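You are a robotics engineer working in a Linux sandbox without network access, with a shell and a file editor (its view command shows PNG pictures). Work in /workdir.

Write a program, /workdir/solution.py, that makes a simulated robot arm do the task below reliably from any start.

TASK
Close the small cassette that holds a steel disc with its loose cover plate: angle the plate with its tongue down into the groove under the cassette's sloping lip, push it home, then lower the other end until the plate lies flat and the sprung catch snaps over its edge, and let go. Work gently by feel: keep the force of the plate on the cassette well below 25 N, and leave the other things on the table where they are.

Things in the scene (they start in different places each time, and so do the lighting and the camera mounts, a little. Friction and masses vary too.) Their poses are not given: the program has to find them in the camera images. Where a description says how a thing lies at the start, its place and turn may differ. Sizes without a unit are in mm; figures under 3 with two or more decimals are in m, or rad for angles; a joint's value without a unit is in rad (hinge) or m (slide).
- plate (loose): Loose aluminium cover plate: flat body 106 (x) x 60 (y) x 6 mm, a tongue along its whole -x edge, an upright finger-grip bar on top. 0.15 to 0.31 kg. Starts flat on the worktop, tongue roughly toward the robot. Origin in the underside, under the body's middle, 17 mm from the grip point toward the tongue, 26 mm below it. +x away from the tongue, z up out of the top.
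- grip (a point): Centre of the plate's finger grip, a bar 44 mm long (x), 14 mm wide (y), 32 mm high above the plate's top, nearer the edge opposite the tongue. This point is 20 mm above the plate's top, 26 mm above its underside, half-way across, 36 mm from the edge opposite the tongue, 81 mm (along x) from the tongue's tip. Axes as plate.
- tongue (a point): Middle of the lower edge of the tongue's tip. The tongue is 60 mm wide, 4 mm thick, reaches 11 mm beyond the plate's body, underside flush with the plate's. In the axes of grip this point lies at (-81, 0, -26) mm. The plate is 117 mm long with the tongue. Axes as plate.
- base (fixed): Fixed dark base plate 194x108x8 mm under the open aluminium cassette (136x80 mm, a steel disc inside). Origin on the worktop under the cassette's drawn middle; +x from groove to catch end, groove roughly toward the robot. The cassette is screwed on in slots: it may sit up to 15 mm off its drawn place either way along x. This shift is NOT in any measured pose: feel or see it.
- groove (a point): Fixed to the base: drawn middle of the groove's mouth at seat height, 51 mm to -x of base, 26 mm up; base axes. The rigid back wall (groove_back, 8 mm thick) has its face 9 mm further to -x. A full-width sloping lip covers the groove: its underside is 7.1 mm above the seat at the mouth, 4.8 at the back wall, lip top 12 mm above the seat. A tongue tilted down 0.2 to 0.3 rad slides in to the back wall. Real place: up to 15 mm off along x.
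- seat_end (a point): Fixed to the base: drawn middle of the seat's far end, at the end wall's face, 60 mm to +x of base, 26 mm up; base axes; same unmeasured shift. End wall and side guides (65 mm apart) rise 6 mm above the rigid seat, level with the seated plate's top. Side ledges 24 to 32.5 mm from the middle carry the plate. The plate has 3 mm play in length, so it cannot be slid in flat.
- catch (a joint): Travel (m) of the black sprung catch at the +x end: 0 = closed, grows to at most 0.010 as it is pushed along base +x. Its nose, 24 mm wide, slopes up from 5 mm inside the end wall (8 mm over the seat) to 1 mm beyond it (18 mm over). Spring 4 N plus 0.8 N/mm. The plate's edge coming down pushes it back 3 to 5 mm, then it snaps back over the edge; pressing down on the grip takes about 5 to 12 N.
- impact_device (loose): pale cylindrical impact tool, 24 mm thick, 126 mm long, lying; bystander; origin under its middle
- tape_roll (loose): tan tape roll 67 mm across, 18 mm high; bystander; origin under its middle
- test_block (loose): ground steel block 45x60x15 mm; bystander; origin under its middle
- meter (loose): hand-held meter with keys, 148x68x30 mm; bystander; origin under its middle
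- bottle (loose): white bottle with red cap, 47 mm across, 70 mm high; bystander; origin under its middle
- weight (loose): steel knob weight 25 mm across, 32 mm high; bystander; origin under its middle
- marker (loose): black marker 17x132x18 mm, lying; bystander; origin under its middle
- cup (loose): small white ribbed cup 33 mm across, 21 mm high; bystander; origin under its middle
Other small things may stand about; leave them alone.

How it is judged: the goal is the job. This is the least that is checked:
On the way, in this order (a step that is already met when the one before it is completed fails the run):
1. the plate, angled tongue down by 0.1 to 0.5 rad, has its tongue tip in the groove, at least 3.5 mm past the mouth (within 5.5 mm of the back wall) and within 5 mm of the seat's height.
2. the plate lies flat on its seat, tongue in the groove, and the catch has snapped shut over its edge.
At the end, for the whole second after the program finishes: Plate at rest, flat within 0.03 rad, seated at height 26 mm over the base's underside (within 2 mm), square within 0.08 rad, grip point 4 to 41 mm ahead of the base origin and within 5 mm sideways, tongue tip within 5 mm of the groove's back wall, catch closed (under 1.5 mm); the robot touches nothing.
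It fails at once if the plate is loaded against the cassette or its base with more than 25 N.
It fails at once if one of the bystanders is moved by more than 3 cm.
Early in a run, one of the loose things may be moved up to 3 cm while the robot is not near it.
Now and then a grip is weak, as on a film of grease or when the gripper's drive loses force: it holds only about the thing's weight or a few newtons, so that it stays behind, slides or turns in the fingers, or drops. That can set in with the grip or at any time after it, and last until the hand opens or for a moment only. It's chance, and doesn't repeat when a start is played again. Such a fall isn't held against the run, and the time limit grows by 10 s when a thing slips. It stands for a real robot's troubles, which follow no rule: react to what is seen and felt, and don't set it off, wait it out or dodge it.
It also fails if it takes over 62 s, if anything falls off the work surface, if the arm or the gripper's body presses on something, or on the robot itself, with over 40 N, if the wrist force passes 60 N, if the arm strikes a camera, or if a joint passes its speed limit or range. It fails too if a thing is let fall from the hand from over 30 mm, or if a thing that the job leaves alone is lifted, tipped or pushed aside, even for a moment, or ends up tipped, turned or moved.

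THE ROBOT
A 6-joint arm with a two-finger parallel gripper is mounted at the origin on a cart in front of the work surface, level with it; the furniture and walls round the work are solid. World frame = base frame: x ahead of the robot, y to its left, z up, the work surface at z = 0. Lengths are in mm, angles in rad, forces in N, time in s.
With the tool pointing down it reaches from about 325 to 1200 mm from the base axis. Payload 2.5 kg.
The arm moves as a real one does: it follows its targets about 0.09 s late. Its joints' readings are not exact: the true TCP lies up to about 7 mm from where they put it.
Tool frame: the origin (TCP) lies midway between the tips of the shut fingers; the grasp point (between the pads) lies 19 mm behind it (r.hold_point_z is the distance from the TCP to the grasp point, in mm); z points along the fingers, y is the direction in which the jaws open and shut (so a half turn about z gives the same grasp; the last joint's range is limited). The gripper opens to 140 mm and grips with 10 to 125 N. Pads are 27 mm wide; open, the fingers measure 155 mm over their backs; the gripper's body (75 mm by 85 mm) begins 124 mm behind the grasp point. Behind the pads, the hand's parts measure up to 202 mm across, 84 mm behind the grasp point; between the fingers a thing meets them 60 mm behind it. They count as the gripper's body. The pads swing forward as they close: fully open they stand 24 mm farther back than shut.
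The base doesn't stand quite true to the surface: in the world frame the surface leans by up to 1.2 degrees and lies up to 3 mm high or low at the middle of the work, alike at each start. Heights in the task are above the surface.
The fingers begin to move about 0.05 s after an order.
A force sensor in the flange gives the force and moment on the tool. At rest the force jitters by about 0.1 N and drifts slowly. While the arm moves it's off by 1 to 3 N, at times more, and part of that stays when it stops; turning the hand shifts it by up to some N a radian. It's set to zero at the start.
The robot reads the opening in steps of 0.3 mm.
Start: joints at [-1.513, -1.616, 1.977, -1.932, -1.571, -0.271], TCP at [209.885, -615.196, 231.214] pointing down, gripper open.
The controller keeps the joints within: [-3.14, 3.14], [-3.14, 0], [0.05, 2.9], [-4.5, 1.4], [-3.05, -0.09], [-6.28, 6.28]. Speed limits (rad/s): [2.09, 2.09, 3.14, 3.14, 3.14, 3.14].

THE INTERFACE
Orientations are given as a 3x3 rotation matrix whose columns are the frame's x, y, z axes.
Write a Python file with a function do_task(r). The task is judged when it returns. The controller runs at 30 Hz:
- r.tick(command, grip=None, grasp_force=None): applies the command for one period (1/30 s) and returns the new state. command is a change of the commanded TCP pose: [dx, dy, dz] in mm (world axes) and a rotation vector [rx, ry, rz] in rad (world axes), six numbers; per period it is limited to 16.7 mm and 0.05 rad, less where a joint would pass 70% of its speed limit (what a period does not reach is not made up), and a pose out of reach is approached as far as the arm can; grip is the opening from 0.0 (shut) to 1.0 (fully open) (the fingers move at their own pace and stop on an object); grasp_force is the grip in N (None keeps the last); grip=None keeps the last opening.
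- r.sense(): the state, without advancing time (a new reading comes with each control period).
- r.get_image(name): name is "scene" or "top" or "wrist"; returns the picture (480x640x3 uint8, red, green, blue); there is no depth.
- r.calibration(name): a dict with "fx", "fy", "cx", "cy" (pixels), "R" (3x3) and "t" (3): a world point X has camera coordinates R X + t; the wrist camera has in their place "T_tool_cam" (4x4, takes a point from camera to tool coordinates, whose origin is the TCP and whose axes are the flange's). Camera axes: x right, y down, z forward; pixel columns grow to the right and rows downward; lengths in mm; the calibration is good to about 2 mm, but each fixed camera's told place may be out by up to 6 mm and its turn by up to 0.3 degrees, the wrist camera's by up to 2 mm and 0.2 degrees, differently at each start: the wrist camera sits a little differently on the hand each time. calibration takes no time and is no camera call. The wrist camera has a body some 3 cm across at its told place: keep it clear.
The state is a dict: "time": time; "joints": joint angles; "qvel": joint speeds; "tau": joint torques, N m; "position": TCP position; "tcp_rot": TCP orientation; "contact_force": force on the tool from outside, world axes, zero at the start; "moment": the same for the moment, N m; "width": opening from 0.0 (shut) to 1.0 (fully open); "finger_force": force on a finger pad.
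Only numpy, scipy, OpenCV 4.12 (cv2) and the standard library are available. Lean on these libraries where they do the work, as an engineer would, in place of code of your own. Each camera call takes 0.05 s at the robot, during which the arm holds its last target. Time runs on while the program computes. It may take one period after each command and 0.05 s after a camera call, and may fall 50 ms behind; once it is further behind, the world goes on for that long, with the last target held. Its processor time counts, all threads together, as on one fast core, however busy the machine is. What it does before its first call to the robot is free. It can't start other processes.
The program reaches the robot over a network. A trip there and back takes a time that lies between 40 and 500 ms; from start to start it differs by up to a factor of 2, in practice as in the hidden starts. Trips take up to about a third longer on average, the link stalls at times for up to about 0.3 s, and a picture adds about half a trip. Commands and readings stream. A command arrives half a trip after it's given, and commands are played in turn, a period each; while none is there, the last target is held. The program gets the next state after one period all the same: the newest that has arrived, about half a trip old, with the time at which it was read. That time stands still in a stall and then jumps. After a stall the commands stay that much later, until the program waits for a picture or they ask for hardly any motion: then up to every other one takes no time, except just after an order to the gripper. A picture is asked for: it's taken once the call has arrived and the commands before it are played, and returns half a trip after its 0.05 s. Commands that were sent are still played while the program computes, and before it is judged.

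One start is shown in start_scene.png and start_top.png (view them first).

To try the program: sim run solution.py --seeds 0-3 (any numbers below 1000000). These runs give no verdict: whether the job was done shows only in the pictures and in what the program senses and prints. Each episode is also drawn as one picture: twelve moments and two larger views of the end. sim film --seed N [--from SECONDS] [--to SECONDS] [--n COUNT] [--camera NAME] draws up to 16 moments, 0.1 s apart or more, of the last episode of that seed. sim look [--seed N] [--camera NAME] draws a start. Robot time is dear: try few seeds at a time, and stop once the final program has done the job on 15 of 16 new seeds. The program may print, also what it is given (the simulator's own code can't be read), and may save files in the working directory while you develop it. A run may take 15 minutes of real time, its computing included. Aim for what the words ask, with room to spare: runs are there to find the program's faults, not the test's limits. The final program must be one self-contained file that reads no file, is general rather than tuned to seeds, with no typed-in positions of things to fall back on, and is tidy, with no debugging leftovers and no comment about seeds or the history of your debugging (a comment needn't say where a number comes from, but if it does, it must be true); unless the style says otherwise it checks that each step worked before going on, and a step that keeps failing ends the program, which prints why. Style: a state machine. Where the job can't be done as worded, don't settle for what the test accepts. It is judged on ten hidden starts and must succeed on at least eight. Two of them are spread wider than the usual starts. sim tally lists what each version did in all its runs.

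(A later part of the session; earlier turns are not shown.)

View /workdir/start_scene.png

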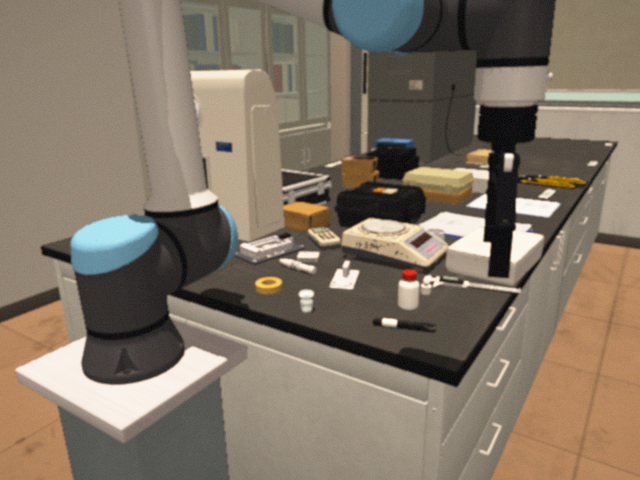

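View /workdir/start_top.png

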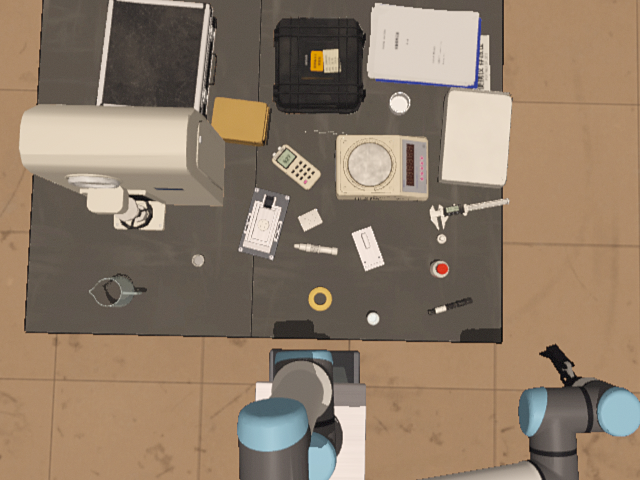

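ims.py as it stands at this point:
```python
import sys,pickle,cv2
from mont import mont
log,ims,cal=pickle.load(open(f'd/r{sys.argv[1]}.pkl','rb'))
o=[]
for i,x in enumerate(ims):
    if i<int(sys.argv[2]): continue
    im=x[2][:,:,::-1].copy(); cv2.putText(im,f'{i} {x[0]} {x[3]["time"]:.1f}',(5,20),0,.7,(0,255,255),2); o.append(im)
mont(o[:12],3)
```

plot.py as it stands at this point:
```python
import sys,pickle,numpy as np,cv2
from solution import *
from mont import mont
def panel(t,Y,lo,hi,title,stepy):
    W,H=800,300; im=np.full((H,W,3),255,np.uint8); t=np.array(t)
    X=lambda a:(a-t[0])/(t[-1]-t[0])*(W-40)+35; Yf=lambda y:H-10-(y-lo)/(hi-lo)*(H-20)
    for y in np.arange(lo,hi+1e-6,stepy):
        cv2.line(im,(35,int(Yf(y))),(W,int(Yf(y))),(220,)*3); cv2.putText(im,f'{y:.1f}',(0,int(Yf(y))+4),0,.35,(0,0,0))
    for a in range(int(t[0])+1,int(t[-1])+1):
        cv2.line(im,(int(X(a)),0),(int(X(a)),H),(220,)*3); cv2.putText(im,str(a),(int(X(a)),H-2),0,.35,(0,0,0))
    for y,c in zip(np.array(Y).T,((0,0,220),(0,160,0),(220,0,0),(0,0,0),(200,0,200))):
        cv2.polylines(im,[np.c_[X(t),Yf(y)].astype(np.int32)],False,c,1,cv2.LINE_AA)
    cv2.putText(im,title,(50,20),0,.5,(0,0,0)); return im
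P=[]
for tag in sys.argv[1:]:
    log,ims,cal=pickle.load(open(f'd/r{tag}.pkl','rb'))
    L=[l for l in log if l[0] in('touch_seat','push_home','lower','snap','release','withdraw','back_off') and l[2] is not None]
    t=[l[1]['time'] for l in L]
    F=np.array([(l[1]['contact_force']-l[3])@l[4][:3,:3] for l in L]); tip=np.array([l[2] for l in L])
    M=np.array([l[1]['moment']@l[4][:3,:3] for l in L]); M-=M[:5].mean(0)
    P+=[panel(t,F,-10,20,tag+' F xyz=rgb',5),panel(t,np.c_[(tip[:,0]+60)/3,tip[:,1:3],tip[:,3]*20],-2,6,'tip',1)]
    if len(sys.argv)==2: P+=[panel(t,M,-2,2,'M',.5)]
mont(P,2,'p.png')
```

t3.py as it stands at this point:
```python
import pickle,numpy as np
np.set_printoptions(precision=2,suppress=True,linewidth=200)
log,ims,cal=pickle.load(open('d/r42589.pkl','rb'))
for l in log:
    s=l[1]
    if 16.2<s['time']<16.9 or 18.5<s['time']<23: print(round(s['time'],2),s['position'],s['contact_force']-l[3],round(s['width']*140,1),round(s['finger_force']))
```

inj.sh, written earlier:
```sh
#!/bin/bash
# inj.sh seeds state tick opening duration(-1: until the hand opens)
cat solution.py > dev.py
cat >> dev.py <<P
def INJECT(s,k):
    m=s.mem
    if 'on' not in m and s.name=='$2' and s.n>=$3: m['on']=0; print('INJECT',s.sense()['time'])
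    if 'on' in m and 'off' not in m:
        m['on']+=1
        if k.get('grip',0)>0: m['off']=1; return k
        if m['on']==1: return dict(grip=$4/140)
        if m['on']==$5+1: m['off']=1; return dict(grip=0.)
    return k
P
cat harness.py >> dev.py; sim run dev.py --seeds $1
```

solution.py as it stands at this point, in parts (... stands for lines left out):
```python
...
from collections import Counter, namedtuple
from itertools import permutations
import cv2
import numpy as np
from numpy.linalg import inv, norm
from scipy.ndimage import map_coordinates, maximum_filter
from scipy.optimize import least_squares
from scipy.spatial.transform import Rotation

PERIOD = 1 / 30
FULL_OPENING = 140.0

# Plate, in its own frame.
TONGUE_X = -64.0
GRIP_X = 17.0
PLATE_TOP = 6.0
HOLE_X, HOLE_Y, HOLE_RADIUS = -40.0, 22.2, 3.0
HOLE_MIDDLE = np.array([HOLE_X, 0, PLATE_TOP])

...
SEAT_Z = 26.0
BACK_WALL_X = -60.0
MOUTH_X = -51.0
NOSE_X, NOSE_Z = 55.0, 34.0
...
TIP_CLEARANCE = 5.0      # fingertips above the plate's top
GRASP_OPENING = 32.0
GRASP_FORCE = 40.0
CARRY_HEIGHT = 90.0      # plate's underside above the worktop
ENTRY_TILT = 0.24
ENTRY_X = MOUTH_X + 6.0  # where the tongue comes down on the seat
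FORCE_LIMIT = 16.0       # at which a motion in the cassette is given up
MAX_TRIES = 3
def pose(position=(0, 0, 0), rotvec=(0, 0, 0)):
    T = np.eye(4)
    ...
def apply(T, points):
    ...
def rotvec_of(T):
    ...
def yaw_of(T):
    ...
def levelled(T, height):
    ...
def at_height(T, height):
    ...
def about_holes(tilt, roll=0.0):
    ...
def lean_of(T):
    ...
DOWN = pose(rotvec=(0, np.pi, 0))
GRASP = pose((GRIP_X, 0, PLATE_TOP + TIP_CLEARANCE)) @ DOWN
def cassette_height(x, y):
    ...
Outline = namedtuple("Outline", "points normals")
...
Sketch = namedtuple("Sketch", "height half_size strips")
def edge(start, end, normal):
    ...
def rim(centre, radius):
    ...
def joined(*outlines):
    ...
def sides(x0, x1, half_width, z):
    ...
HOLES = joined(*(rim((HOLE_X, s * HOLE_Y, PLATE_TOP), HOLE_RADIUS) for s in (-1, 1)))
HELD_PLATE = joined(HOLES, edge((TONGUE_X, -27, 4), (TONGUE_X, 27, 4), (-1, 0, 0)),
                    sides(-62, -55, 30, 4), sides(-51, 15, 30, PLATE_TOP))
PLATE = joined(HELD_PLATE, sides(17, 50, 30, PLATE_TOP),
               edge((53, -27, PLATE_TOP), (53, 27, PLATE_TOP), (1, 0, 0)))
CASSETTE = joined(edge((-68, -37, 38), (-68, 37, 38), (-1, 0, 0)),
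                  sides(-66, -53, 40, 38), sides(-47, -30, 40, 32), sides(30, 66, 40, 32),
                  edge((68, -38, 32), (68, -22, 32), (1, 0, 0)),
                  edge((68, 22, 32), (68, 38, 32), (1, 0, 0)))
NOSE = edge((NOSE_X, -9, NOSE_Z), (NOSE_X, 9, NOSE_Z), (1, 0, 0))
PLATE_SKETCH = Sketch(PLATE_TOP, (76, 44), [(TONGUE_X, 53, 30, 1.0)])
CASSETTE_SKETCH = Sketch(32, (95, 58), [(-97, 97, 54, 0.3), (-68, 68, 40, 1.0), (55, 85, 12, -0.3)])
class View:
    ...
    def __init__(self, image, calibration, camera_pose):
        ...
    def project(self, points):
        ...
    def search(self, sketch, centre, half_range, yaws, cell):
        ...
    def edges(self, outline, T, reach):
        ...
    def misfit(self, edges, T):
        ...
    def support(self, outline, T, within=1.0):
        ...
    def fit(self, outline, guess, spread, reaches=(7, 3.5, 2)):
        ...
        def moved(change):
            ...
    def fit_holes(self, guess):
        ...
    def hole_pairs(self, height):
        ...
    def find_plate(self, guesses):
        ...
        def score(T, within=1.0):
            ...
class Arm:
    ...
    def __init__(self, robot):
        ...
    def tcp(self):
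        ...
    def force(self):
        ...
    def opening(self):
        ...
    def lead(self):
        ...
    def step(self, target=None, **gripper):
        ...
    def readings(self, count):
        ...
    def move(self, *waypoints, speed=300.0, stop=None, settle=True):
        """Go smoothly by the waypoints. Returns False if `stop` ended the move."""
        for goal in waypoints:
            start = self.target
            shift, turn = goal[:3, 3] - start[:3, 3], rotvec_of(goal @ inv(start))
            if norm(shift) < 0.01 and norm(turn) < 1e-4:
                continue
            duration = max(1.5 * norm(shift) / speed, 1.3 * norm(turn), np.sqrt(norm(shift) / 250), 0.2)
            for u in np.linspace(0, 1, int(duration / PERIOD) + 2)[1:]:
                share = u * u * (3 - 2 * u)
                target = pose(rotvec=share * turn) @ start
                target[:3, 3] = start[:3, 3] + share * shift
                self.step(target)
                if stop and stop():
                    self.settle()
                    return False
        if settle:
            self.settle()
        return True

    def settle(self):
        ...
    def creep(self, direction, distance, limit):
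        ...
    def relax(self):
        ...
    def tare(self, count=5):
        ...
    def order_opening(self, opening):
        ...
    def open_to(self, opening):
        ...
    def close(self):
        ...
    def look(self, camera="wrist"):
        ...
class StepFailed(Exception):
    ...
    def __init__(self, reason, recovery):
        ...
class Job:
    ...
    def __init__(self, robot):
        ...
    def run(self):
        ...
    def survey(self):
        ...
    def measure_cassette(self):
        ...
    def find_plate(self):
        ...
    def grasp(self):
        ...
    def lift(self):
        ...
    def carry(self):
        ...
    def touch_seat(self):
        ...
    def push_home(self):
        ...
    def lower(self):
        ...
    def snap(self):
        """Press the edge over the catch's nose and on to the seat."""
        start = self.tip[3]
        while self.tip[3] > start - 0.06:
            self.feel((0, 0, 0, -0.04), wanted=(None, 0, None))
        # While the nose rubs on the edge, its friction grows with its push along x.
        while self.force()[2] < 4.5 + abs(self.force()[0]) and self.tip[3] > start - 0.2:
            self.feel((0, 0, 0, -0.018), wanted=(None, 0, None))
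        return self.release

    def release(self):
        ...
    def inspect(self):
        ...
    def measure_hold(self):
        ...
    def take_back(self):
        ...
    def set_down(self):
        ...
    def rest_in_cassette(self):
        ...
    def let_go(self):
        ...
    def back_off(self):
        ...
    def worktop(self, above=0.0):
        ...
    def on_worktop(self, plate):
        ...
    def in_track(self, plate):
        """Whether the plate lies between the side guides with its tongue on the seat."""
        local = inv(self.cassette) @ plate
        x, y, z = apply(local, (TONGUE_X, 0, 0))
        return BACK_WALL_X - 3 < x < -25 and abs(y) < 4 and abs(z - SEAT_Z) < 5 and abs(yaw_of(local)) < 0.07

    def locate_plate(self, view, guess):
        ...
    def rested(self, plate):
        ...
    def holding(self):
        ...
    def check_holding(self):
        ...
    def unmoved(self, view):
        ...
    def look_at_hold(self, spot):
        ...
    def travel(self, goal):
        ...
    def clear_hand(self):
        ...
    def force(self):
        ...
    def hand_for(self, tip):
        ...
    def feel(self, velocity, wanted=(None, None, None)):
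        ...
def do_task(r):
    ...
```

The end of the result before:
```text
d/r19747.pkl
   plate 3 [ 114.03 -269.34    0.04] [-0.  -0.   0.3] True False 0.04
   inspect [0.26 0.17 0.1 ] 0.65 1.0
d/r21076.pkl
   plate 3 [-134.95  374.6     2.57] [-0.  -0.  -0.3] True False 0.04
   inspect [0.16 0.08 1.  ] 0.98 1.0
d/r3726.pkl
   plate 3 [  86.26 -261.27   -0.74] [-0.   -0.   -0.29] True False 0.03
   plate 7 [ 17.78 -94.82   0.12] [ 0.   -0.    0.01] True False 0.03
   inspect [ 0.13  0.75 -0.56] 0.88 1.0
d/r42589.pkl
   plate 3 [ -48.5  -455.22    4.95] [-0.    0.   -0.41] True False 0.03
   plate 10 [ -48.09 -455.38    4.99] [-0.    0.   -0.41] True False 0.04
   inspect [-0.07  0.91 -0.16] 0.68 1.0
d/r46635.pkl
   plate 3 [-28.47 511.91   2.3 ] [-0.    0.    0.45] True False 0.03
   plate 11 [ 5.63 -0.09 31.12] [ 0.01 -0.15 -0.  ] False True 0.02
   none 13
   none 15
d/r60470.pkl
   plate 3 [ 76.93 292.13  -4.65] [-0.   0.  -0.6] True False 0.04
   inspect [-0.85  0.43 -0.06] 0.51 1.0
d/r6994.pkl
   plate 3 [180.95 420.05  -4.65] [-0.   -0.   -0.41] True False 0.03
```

```bash
cd /workdir; sed -i 's/abs(z - SEAT_Z) < 5 and/abs(z - SEAT_Z) < 7 and/' solution.py; ./inj.sh 9 push_home 25 15 8; ./inj.sh 6 carry 95 20 8;  ./inj.sh 10 touch_seat 8 13.9 -1; ./inj.sh 11 lower 20 13.9 -1
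```

```text
seed 9: ran (51.27 s, 0.47 s of it while the program computed)
  peaks (forces smoothed over 0.04 s; joint_speed as a share of its limit): {'wrist_N': 7.81, 'joint_speed': 0.45}
  printed:
    tag 9687
    [0.4] survey 
    [4.6] measure_cassette [ 543.645 -211.801    6.151] n[-0.011 -0.001] yaw 0.171
    [7.4] find_plate [563.01  151.154   2.542] n[-0.011 -0.001] yaw -0.023
    [11.0] grasp [563.113 150.816   2.999] n[-0.011 -0.001] yaw -0.023
    [12.1] lift [0.1   1.231 0.256] [0.    0.001 0.004]
    [16.3] carry 
    [18.5] touch_seat [-45.      0.     -0.583   0.24 ] Fmax 2.5
    INJECT 19.2833
    [23.6] push_home [-64.033   0.306  -0.543   0.24 ] Fmax 5.8
    push_home: the back wall was not felt
    [24.2] rest_in_cassette 
    [25.4] release 
    [26.4] inspect 
    inspect: the catch is not shut over the plate
    [27.8] find_plate [ 547.19  -210.058   38.141] n[-0.102 -0.018] yaw 0.174
    [32.2] grasp [ 547.599 -210.285   39.102] n[-0.096 -0.017] yaw 0.174
    [36.4] back_off 
    [38.6] touch_seat [-45.      0.      0.857   0.24 ] Fmax 3.0
    [42.1] push_home [-59.183  -0.02    1.574   0.24 ] Fmax 5.8
    [44.6] lower [-58.719   0.012   1.637   0.081] Fmax 7.8
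    [47.8] snap [-58.719  -0.062   1.637  -0.009] Fmax 7.5
    [48.9] release 
    [49.9] inspect 
    The cassette is closed.
seed 9 drawn, picture: /workdir/pics/film_16_9.png
1 run
seed 6: ran (41.66 s, 0.46 s of it while the program computed)
  peaks (forces smoothed over 0.04 s; joint_speed as a share of its limit): {'wrist_N': 10.02, 'joint_speed': 0.43}
  printed:
    tag 58524
    [0.4] survey 
    [6.3] measure_cassette [466.104 239.437   5.025] n[-0.015  0.006] yaw -0.070
    [9.9] find_plate [ 569.328 -283.468    6.971] n[-0.015  0.006] yaw -0.174
    [13.3] grasp [ 569.261 -283.77     7.264] n[-0.015  0.006] yaw -0.173
    [14.3] lift [-0.109  0.943  0.246] [0.    0.001 0.005]
    INJECT 17.425
    [17.9] carry 
    carry: the plate has moved in the fingers
    [17.9] take_back 
    take_back: the plate fell out of the fingers
    [18.9] let_go 
    [20.1] find_plate [480.094 241.31   41.31 ] n[-0.181  0.003] yaw -0.018
    [24.1] grasp [480.688 241.405  41.667] n[-0.174  0.002] yaw -0.013
    [27.2] back_off 
    [28.9] touch_seat [-45.      0.      0.681   0.24 ] Fmax 2.5
    [32.4] push_home [-59.533   0.022   1.429   0.24 ] Fmax 5.5
    [34.8] lower [-59.049   0.005   1.402   0.087] Fmax 7.0
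    [38.3] snap [-59.049   0.023   1.402  -0.006] Fmax 11.6
    [39.4] release 
    [40.3] inspect 
    The cassette is closed.
seed 6 drawn, picture: /workdir/pics/film_17_6.png
1 run
seed 10: ran (49.47 s, 0.44 s of it while the program computed)
  peaks (forces smoothed over 0.04 s; joint_speed as a share of its limit): {'wrist_N': 10.04, 'joint_speed': 0.44}
  printed:
    tag 15656
    [0.4] survey 
    [6.3] measure_cassette [491.197 186.897   2.896] n[-0.009  0.013] yaw -0.205
    [9.7] find_plate [ 547.751 -318.032    5.634] n[-0.009  0.013] yaw 0.243
    [13.5] grasp [ 547.566 -318.34     5.871] n[-0.009  0.013] yaw 0.242
    [15.3] lift [-0.018 -0.566 -0.259] [0.    0.    0.003]
    [20.0] carry 
    INJECT 20.3833
    [23.9] touch_seat [-45.     0.    -5.     0.24] Fmax 1.2
    touch_seat: the seat was not felt
    [24.1] rest_in_cassette 
    [25.1] release 
    [26.0] inspect 
    inspect: the plate is not on its seat
    [27.4] find_plate [504.08  184.58   38.949] n[-0.173  0.036] yaw -0.205
    [31.6] grasp [505.239 184.3    39.164] n[-0.175  0.036] yaw -0.201
    [35.9] back_off 
    [37.5] touch_seat [-45.      0.      0.323   0.24 ] Fmax 3.2
    [40.5] push_home [-58.533   0.072   0.837   0.24 ] Fmax 5.7
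    [42.6] lower [-58.131   0.036   0.782   0.099] Fmax 7.1
    [46.1] snap [-58.131   0.123   0.782   0.003] Fmax 10.5
    [47.1] release 
    [48.0] inspect 
    The cassette is closed.
seed 10 drawn, picture: /workdir/pics/film_18_10.png
1 run
seed 11: ran (34.3 s, 0.39 s of it while the program computed)
  peaks (forces smoothed over 0.04 s; joint_speed as a share of its limit): {'wrist_N': 10.6, 'joint_speed': 0.49}
  printed:
    tag 49187
    [0.3] survey 
    [6.4] measure_cassette [401.836 272.586   4.194] n[-0.009  0.004] yaw -0.279
    [9.9] find_plate [ 469.316 -208.022    6.691] n[-0.009  0.004] yaw -0.761
    [14.0] grasp [ 469.586 -208.31     6.004] n[-0.009  0.004] yaw -0.761
    [15.0] lift [-0.051  1.185 -0.155] [0.    0.    0.002]
    [20.0] carry 
    [21.9] touch_seat [-45.      0.      0.167   0.24 ] Fmax 2.3
    [25.1] push_home [-59.117  -0.017   0.732   0.24 ] Fmax 5.4
    INJECT 25.775
    [27.7] lower [-58.67   -0.158   0.627   0.078] Fmax 8.0
    [30.9] snap [-58.67   -0.138   0.627  -0.012] Fmax 7.1
    [32.0] release 
    [32.9] inspect 
    The cassette is closed.
seed 11 drawn, picture: /workdir/pics/film_19_11.png
1 run
```

```bash
cd /workdir; python3 - <<'E'
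s=open('solution.py').read()
def rep(a,b):
    global s
    assert s.count(a)==1,(s.count(a),a)
    s=s.replace(a,b)
rep('''        while self.force()[2] < 4.5 + abs(self.force()[0]) and self.tip[3] > start - 0.2:
''','''        while self.force()[2] < 4.5 + abs(self.force()[0]):
            if self.tip[3] < start - 0.2:
                raise StepFailed("the seat was not felt under the far end", self.release)
''')
rep('''            for u in np.linspace(0, 1, int''','''            nearest = min(INNER_RADIUS, norm(start[:2, 3]), norm(goal[:2, 3]))
            for u in np.linspace(0, 1, int''')
rep('''                self.step(target)
                if stop''','''                target[:2, 3] *= max(nearest / norm(target[:2, 3]), 1)
                self.step(target)
                if stop''')
rep("FULL_OPENING = 140.0\n","FULL_OPENING = 140.0\nINNER_RADIUS = 390.0     # moves keep this far from the arm's base axis\n")
open('solution.py','w').write(s)
E
./inj.sh 6 carry 74 20 8;  ./inj.sh 8 carry 40 14.2 2; ./inj.sh 12 carry 50 20 8
```

```text
seed 6: ran (54.66 s, 0.62 s of it while the program computed)
  peaks (forces smoothed over 0.04 s; joint_speed as a share of its limit): {'wrist_N': 9.67, 'joint_speed': 0.43}
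  printed:
    tag 58488
    [0.4] survey 
    [6.2] measure_cassette [466.104 239.442   5.017] n[-0.015  0.006] yaw -0.070
    [9.8] find_plate [ 569.332 -283.463    6.939] n[-0.015  0.006] yaw -0.174
    [13.3] grasp [ 569.263 -283.757    7.257] n[-0.015  0.006] yaw -0.173
    [14.3] lift [-0.107  0.939  0.285] [0.    0.001 0.005]
    INJECT 16.7167
    [17.7] carry 
    carry: the plate fell out of the fingers
    [19.0] let_go 
    [20.6] find_plate [497.824 161.307  11.183] n[ 0.029 -0.192] yaw 0.110
    [24.9] grasp [497.753 161.349  10.617] n[ 0.021 -0.202] yaw 0.108
    [26.7] lift [-0.003  1.205  1.594] [ 0.    -0.     0.007]
    [27.4] measure_hold 
    measure_hold: the plate fell out of the fingers
    [28.4] let_go 
    [29.5] find_plate [495.19  160.661  10.956] n[ 0.01  -0.202] yaw 0.034
    [33.9] grasp [495.44  160.509  10.668] n[ 0.002 -0.201] yaw 0.032
    [34.8] lift [0.07  0.611 0.643] [0.    0.    0.001]
    [36.2] measure_hold 
    [38.8] carry 
    [39.8] touch_seat [-45.      0.      2.083   0.24 ] Fmax 2.3
    [41.2] push_home [-54.333  -0.041   2.28    0.24 ] Fmax 5.2
    push_home: the tongue stopped short of the back wall
    [43.9] back_off 
    [45.6] touch_seat [-45.      0.      2.246   0.24 ] Fmax 2.0
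    [47.0] push_home [-54.567  -0.049   2.422   0.24 ] Fmax 5.1
    push_home: the tongue stopped short of the back wall
    [49.9] back_off 
    [51.6] touch_seat [-45.      0.      2.238   0.24 ] Fmax 1.9
    [53.2] push_home [-55.033  -0.01    2.449   0.24 ] Fmax 5.1
    push_home: the tongue stopped short of the back wall
    Giving up: push_home failed 3 times.
seed 6 drawn, picture: /workdir/pics/film_20_6.png
1 run
seed 8: ran (59.01 s, 0.68 s of it while the program computed)
  peaks (forces smoothed over 0.04 s; joint_speed as a share of its limit): {'wrist_N': 15.44, 'joint_speed': 0.4}
  printed:
    tag 42602
    [0.5] survey 
    [6.5] measure_cassette [525.848 223.063   3.6  ] n[-0.008 -0.006] yaw 0.175
    [10.0] find_plate [ 557.443 -233.653    6.2  ] n[-0.008 -0.006] yaw -0.235
    [13.6] grasp [ 557.41  -233.802    6.151] n[-0.008 -0.006] yaw -0.234
    [16.1] lift [ 0.091 -0.227  0.363] [ 0.     0.    -0.003]
    lift: the plate did not come up with the hand
    [17.1] let_go 
    [18.5] find_plate [ 557.677 -233.545    5.867] n[-0.008 -0.006] yaw -0.235
    [22.2] grasp [ 557.721 -233.691    5.967] n[-0.008 -0.006] yaw -0.235
    [23.3] lift [ 0.034 -0.219  0.233] [0.    0.001 0.001]
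    INJECT 24.6
    [26.5] carry 
    carry: the plate has moved in the fingers
    [29.2] take_back 
    [32.1] set_down 
    [33.2] let_go 
    [34.5] find_plate [ 558.244 -233.914    6.092] n[-0.008 -0.006] yaw -0.235
    [38.0] grasp [ 558.158 -234.096    6.228] n[-0.008 -0.006] yaw -0.234
    [39.0] lift [ 0.017 -0.237 -0.115] [0.    0.001 0.001]
    [44.0] carry 
    [46.1] touch_seat [-45.      0.     -0.333   0.24 ] Fmax 2.3
    [49.5] push_home [-59.05   -0.003   0.299   0.24 ] Fmax 5.3
    [52.1] lower [-58.622   0.018   0.238   0.08 ] Fmax 7.3
    [55.5] snap [-58.622  -0.048   0.238  -0.011] Fmax 8.7
    [56.6] release 
    [57.6] inspect 
    The cassette is closed.
seed 8 drawn, picture: /workdir/pics/film_21_8.png
1 run
seed 12: ran (22.49 s, 0.95 s of it while the program computed)
  peaks (forces smoothed over 0.04 s; joint_speed as a share of its limit): {'wrist_N': 7.46, 'joint_speed': 0.5}
  printed:
    tag 94385
    [0.4] survey 
    [4.7] measure_cassette [ 520.929 -151.89     7.13 ] n[-0.009  0.009] yaw -0.190
    [7.3] find_plate [601.496 158.511   3.972] n[-0.009  0.009] yaw -0.664
    [10.6] grasp [601.633 158.491   4.097] n[-0.009  0.009] yaw -0.664
    [11.6] lift [ 0.121  0.051 -0.358] [-0.     0.001  0.   ]
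    INJECT 13.275
    [13.9] carry 
    carry: the plate fell out of the fingers
    [15.1] let_go 
    [16.6] find_plate [552.82  -75.087 108.469] n[-0.182  0.053] yaw -0.311
    find_plate: the plate is not in sight, or not right side up
    [20.6] survey 
    survey: the top camera does not show the plate
    [20.9] survey 
    survey: the top camera does not show the plate
    [21.2] survey 
    survey: the top camera does not show the plate
    Giving up: survey failed 3 times.
seed 12 drawn, picture: /workdir/pics/film_22_12.png
1 run
```

```bash
cd /workdir; python3 ims.py 94385 7; cp m.png m1.png; python3 ims.py 58488 7; python3 plot.py 58488; cat > t3.py <<'E'
import pickle,numpy as np
from solution import *
np.set_printoptions(precision=3,suppress=True,linewidth=200)
log,ims,cal=pickle.load(open('d/r58488.pkl','rb'))
for l in log[::2]:
    s=l[1]
    if 24.2<s['time']<27.5 : print(round(s['time'],2),s['position'],s['contact_force']-l[3],round(s['width']*140,1),round(s['finger_force']))
d=GRASP@log[-1][5]; print(d[:3,3],rotvec_of(d))
log,ims,cal=pickle.load(open('d/r42602.pkl','rb'))
for l in log[::3]:
    s=l[1]
    if 13.3<s['time']<16.2 : print(round(s['time'],2),s['position'],s['contact_force']-l[3],round(s['width']*140,1),round(s['finger_force']))
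E
python3 t3.py
```

View /workdir/m1.png

View /workdir/m.png

```text
24.23 [514.999 159.979  21.648] [-0.224 -0.155 -0.008] 32.1 0
24.29 [514.964 160.075  21.165] [ 0.224  0.004 -0.34 ] 28.1 0
24.35 [514.947 160.109  21.022] [-0.624  1.055  4.35 ] 14.0 6
24.43 [515.321 160.098  21.31 ] [-1.636  0.019  6.929] 12.4 40
24.48 [515.323 160.096  21.314] [-1.031 -0.1    6.876] 12.4 40
24.55 [515.343 160.074  21.312] [-0.332  0.239  4.226] 12.4 41
24.62 [515.321 160.066  21.283] [ 0.956 -0.151  1.55 ] 13.2 18
24.68 [515.202 160.05   21.237] [0.659 0.063 0.619] 13.5 10
24.75 [515.079 160.068  21.274] [ 0.816 -0.013 -0.334] 13.5 10
24.96 [514.896 160.095  21.324] [ 0.429 -0.166 -0.598] 13.5 10
25.02 [514.883 160.095  21.369] [ 0.254 -0.222 -1.511] 13.5 10
25.09 [514.788 160.103  21.761] [ 0.478  0.175 -1.282] 13.5 10
25.16 [514.785 160.088  22.771] [ 0.159  0.042 -1.803] 13.5 9
25.23 [514.809 160.033  24.294] [ 0.386 -1.54  -1.561] 13.5 9
25.29 [514.853 159.927  26.138] [ 0.32  -2.733 -2.055] 13.5 9
25.36 [514.917 159.805  28.104] [ 0.464 -4.171 -2.242] 13.5 9
25.43 [514.966 159.722  29.991] [ 0.73  -4.573 -2.403] 13.5 10
25.49 [515.003 159.677  31.595] [ 0.528 -5.909 -2.73 ] 13.5 11
25.56 [515.034 159.653  32.722] [ 0.976 -5.892 -2.513] 13.5 12
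25.62 [515.052 159.644  33.226] [ 0.806 -5.422 -2.7  ] 13.5 12
25.69 [515.051 159.658  33.338] [ 0.844 -5.25  -2.224] 13.8 10
25.76 [515.04  159.663  33.35 ] [ 0.782 -5.281 -2.299] 13.8 10
25.82 [515.039 159.667  33.348] [ 0.923 -5.4   -2.599] 13.8 10
25.9 [515.034 159.664  33.343] [ 0.67  -4.927 -2.373] 13.8 10
25.95 [515.035 159.667  33.345] [ 0.574 -5.313 -2.437] 13.8 10
26.01 [515.038 159.664  33.347] [ 0.764 -4.877 -2.396] 13.8 10
26.01 [515.038 159.664  33.347] [ 0.764 -4.877 -2.396] 13.8 10
26.16 [515.035 159.666  33.344] [ 0.71  -5.36  -2.439] 13.8 10
26.22 [515.04  159.664  33.347] [ 0.616 -5.232 -2.226] 13.8 10
26.28 [515.036 159.667  33.344] [ 0.654 -5.143 -2.295] 13.8 10
26.36 [515.041 159.664  33.347] [ 0.852 -5.308 -2.166] 13.8 10
26.43 [515.036 159.669  33.345] [ 1.063 -5.211 -2.151] 13.8 10
26.48 [515.037 159.665  33.346] [ 0.686 -5.346 -2.205] 13.8 10
26.55 [515.041 159.665  33.348] [ 0.576 -4.966 -1.984] 13.8 10
26.76 [515.036 159.665  33.345] [ 0.897 -5.291 -2.349] 13.8 10
26.83 [514.894 159.686  33.91 ] [ 0.287 -5.431 -3.622] 13.8 10
26.89 [514.718 159.692  36.327] [ 1.219 -5.268 -4.219] 14.0 10
26.96 [514.55  159.769  42.956] [ 1.12  -3.353 -3.105] 14.0 9
27.02 [514.64  159.926  53.362] [ 0.166 -0.987 -1.617] 13.8 2
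27.09 [514.807 160.047  65.86 ] [ 0.296  0.346 -1.125] 0.3 0
27.16 [514.997 160.083  78.656] [-0.012  0.513  0.755] 0.0 0
27.23 [515.714 160.026  86.323] [ 0.094 -0.026  1.275] 0.0 0
27.28 [515.536 160.041  87.78 ] [ 0.037  0.357 -0.023] 0.0 0
27.37 [515.13  160.084  87.799] [ 0.058  0.314 -0.463] 0.0 0
27.43 [514.991 160.102  87.692] [ 0.24   0.359 -1.047] 0.0 0
27.48 [514.952 160.103  87.645] [ 0.208  0.152 -0.804] 0.0 0
[0.033 0.906 0.821] [0.054 0.    0.001]
13.35 [ 574.201 -238.066   17.6  ] [0.775 0.59  3.834] 12.4 39
13.66 [ 573.908 -237.897   17.317] [-0.161 -0.229  0.357] 13.8 4
13.76 [ 573.855 -237.849   17.448] [ 0.117 -0.206 -0.583] 13.8 4
13.87 [ 573.782 -237.794   18.726] [-0.174  0.008 -0.595] 13.8 4
13.95 [ 573.797 -237.802   20.587] [-0.138  0.396 -0.99 ] 13.8 4
14.05 [ 573.821 -237.814   23.31 ] [-0.546 -0.036 -1.107] 13.8 3
14.15 [ 573.852 -237.826   26.022] [-0.304  0.015 -1.06 ] 13.8 3
14.26 [ 573.879 -237.829   28.278] [ 0.142  0.051 -0.488] 13.8 4
14.36 [ 573.908 -237.85    29.187] [ 0.067  0.454 -0.161] 13.8 4
14.65 [ 573.879 -237.827   29.268] [ 0.37   0.071 -0.557] 13.8 4
14.74 [ 573.902 -237.823   29.126] [0.392 0.213 0.034] 13.8 4
14.85 [ 573.9   -237.821   28.411] [-0.002  0.473 -0.488] 13.8 4
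14.92 [ 573.875 -237.809   27.924] [0.272 0.334 0.031] 13.8 4
15.05 [ 573.895 -237.831   27.187] [0.13  0.489 0.304] 13.8 4
15.13 [ 573.897 -237.834   26.492] [0.167 0.35  0.5  ] 13.8 4
15.23 [ 573.886 -237.833   25.816] [-0.038  0.244  0.56 ] 13.8 4
15.35 [ 573.891 -237.836   25.092] [0.099 0.694 0.692] 13.8 4
15.45 [ 573.887 -237.836   24.25 ] [-0.133  0.4    0.526] 13.8 4
15.54 [ 573.884 -237.843   23.657] [0.214 0.28  0.436] 13.8 4
15.64 [ 573.889 -237.846   22.819] [0.071 0.18  0.735] 13.8 4
15.74 [ 573.885 -237.851   22.165] [0.181 0.195 0.29 ] 13.8 4
15.84 [ 573.889 -237.856   21.381] [-0.182  0.061  0.456] 13.8 4
15.94 [ 573.869 -237.84    20.635] [0.234 0.236 1.11 ] 13.8 4
16.04 [ 573.891 -237.857   19.886] [-0.358 -0.142  0.776] 13.8 4
16.14 [ 573.87  -237.844   19.135] [-0.027  0.058  0.473] 13.8 4
```

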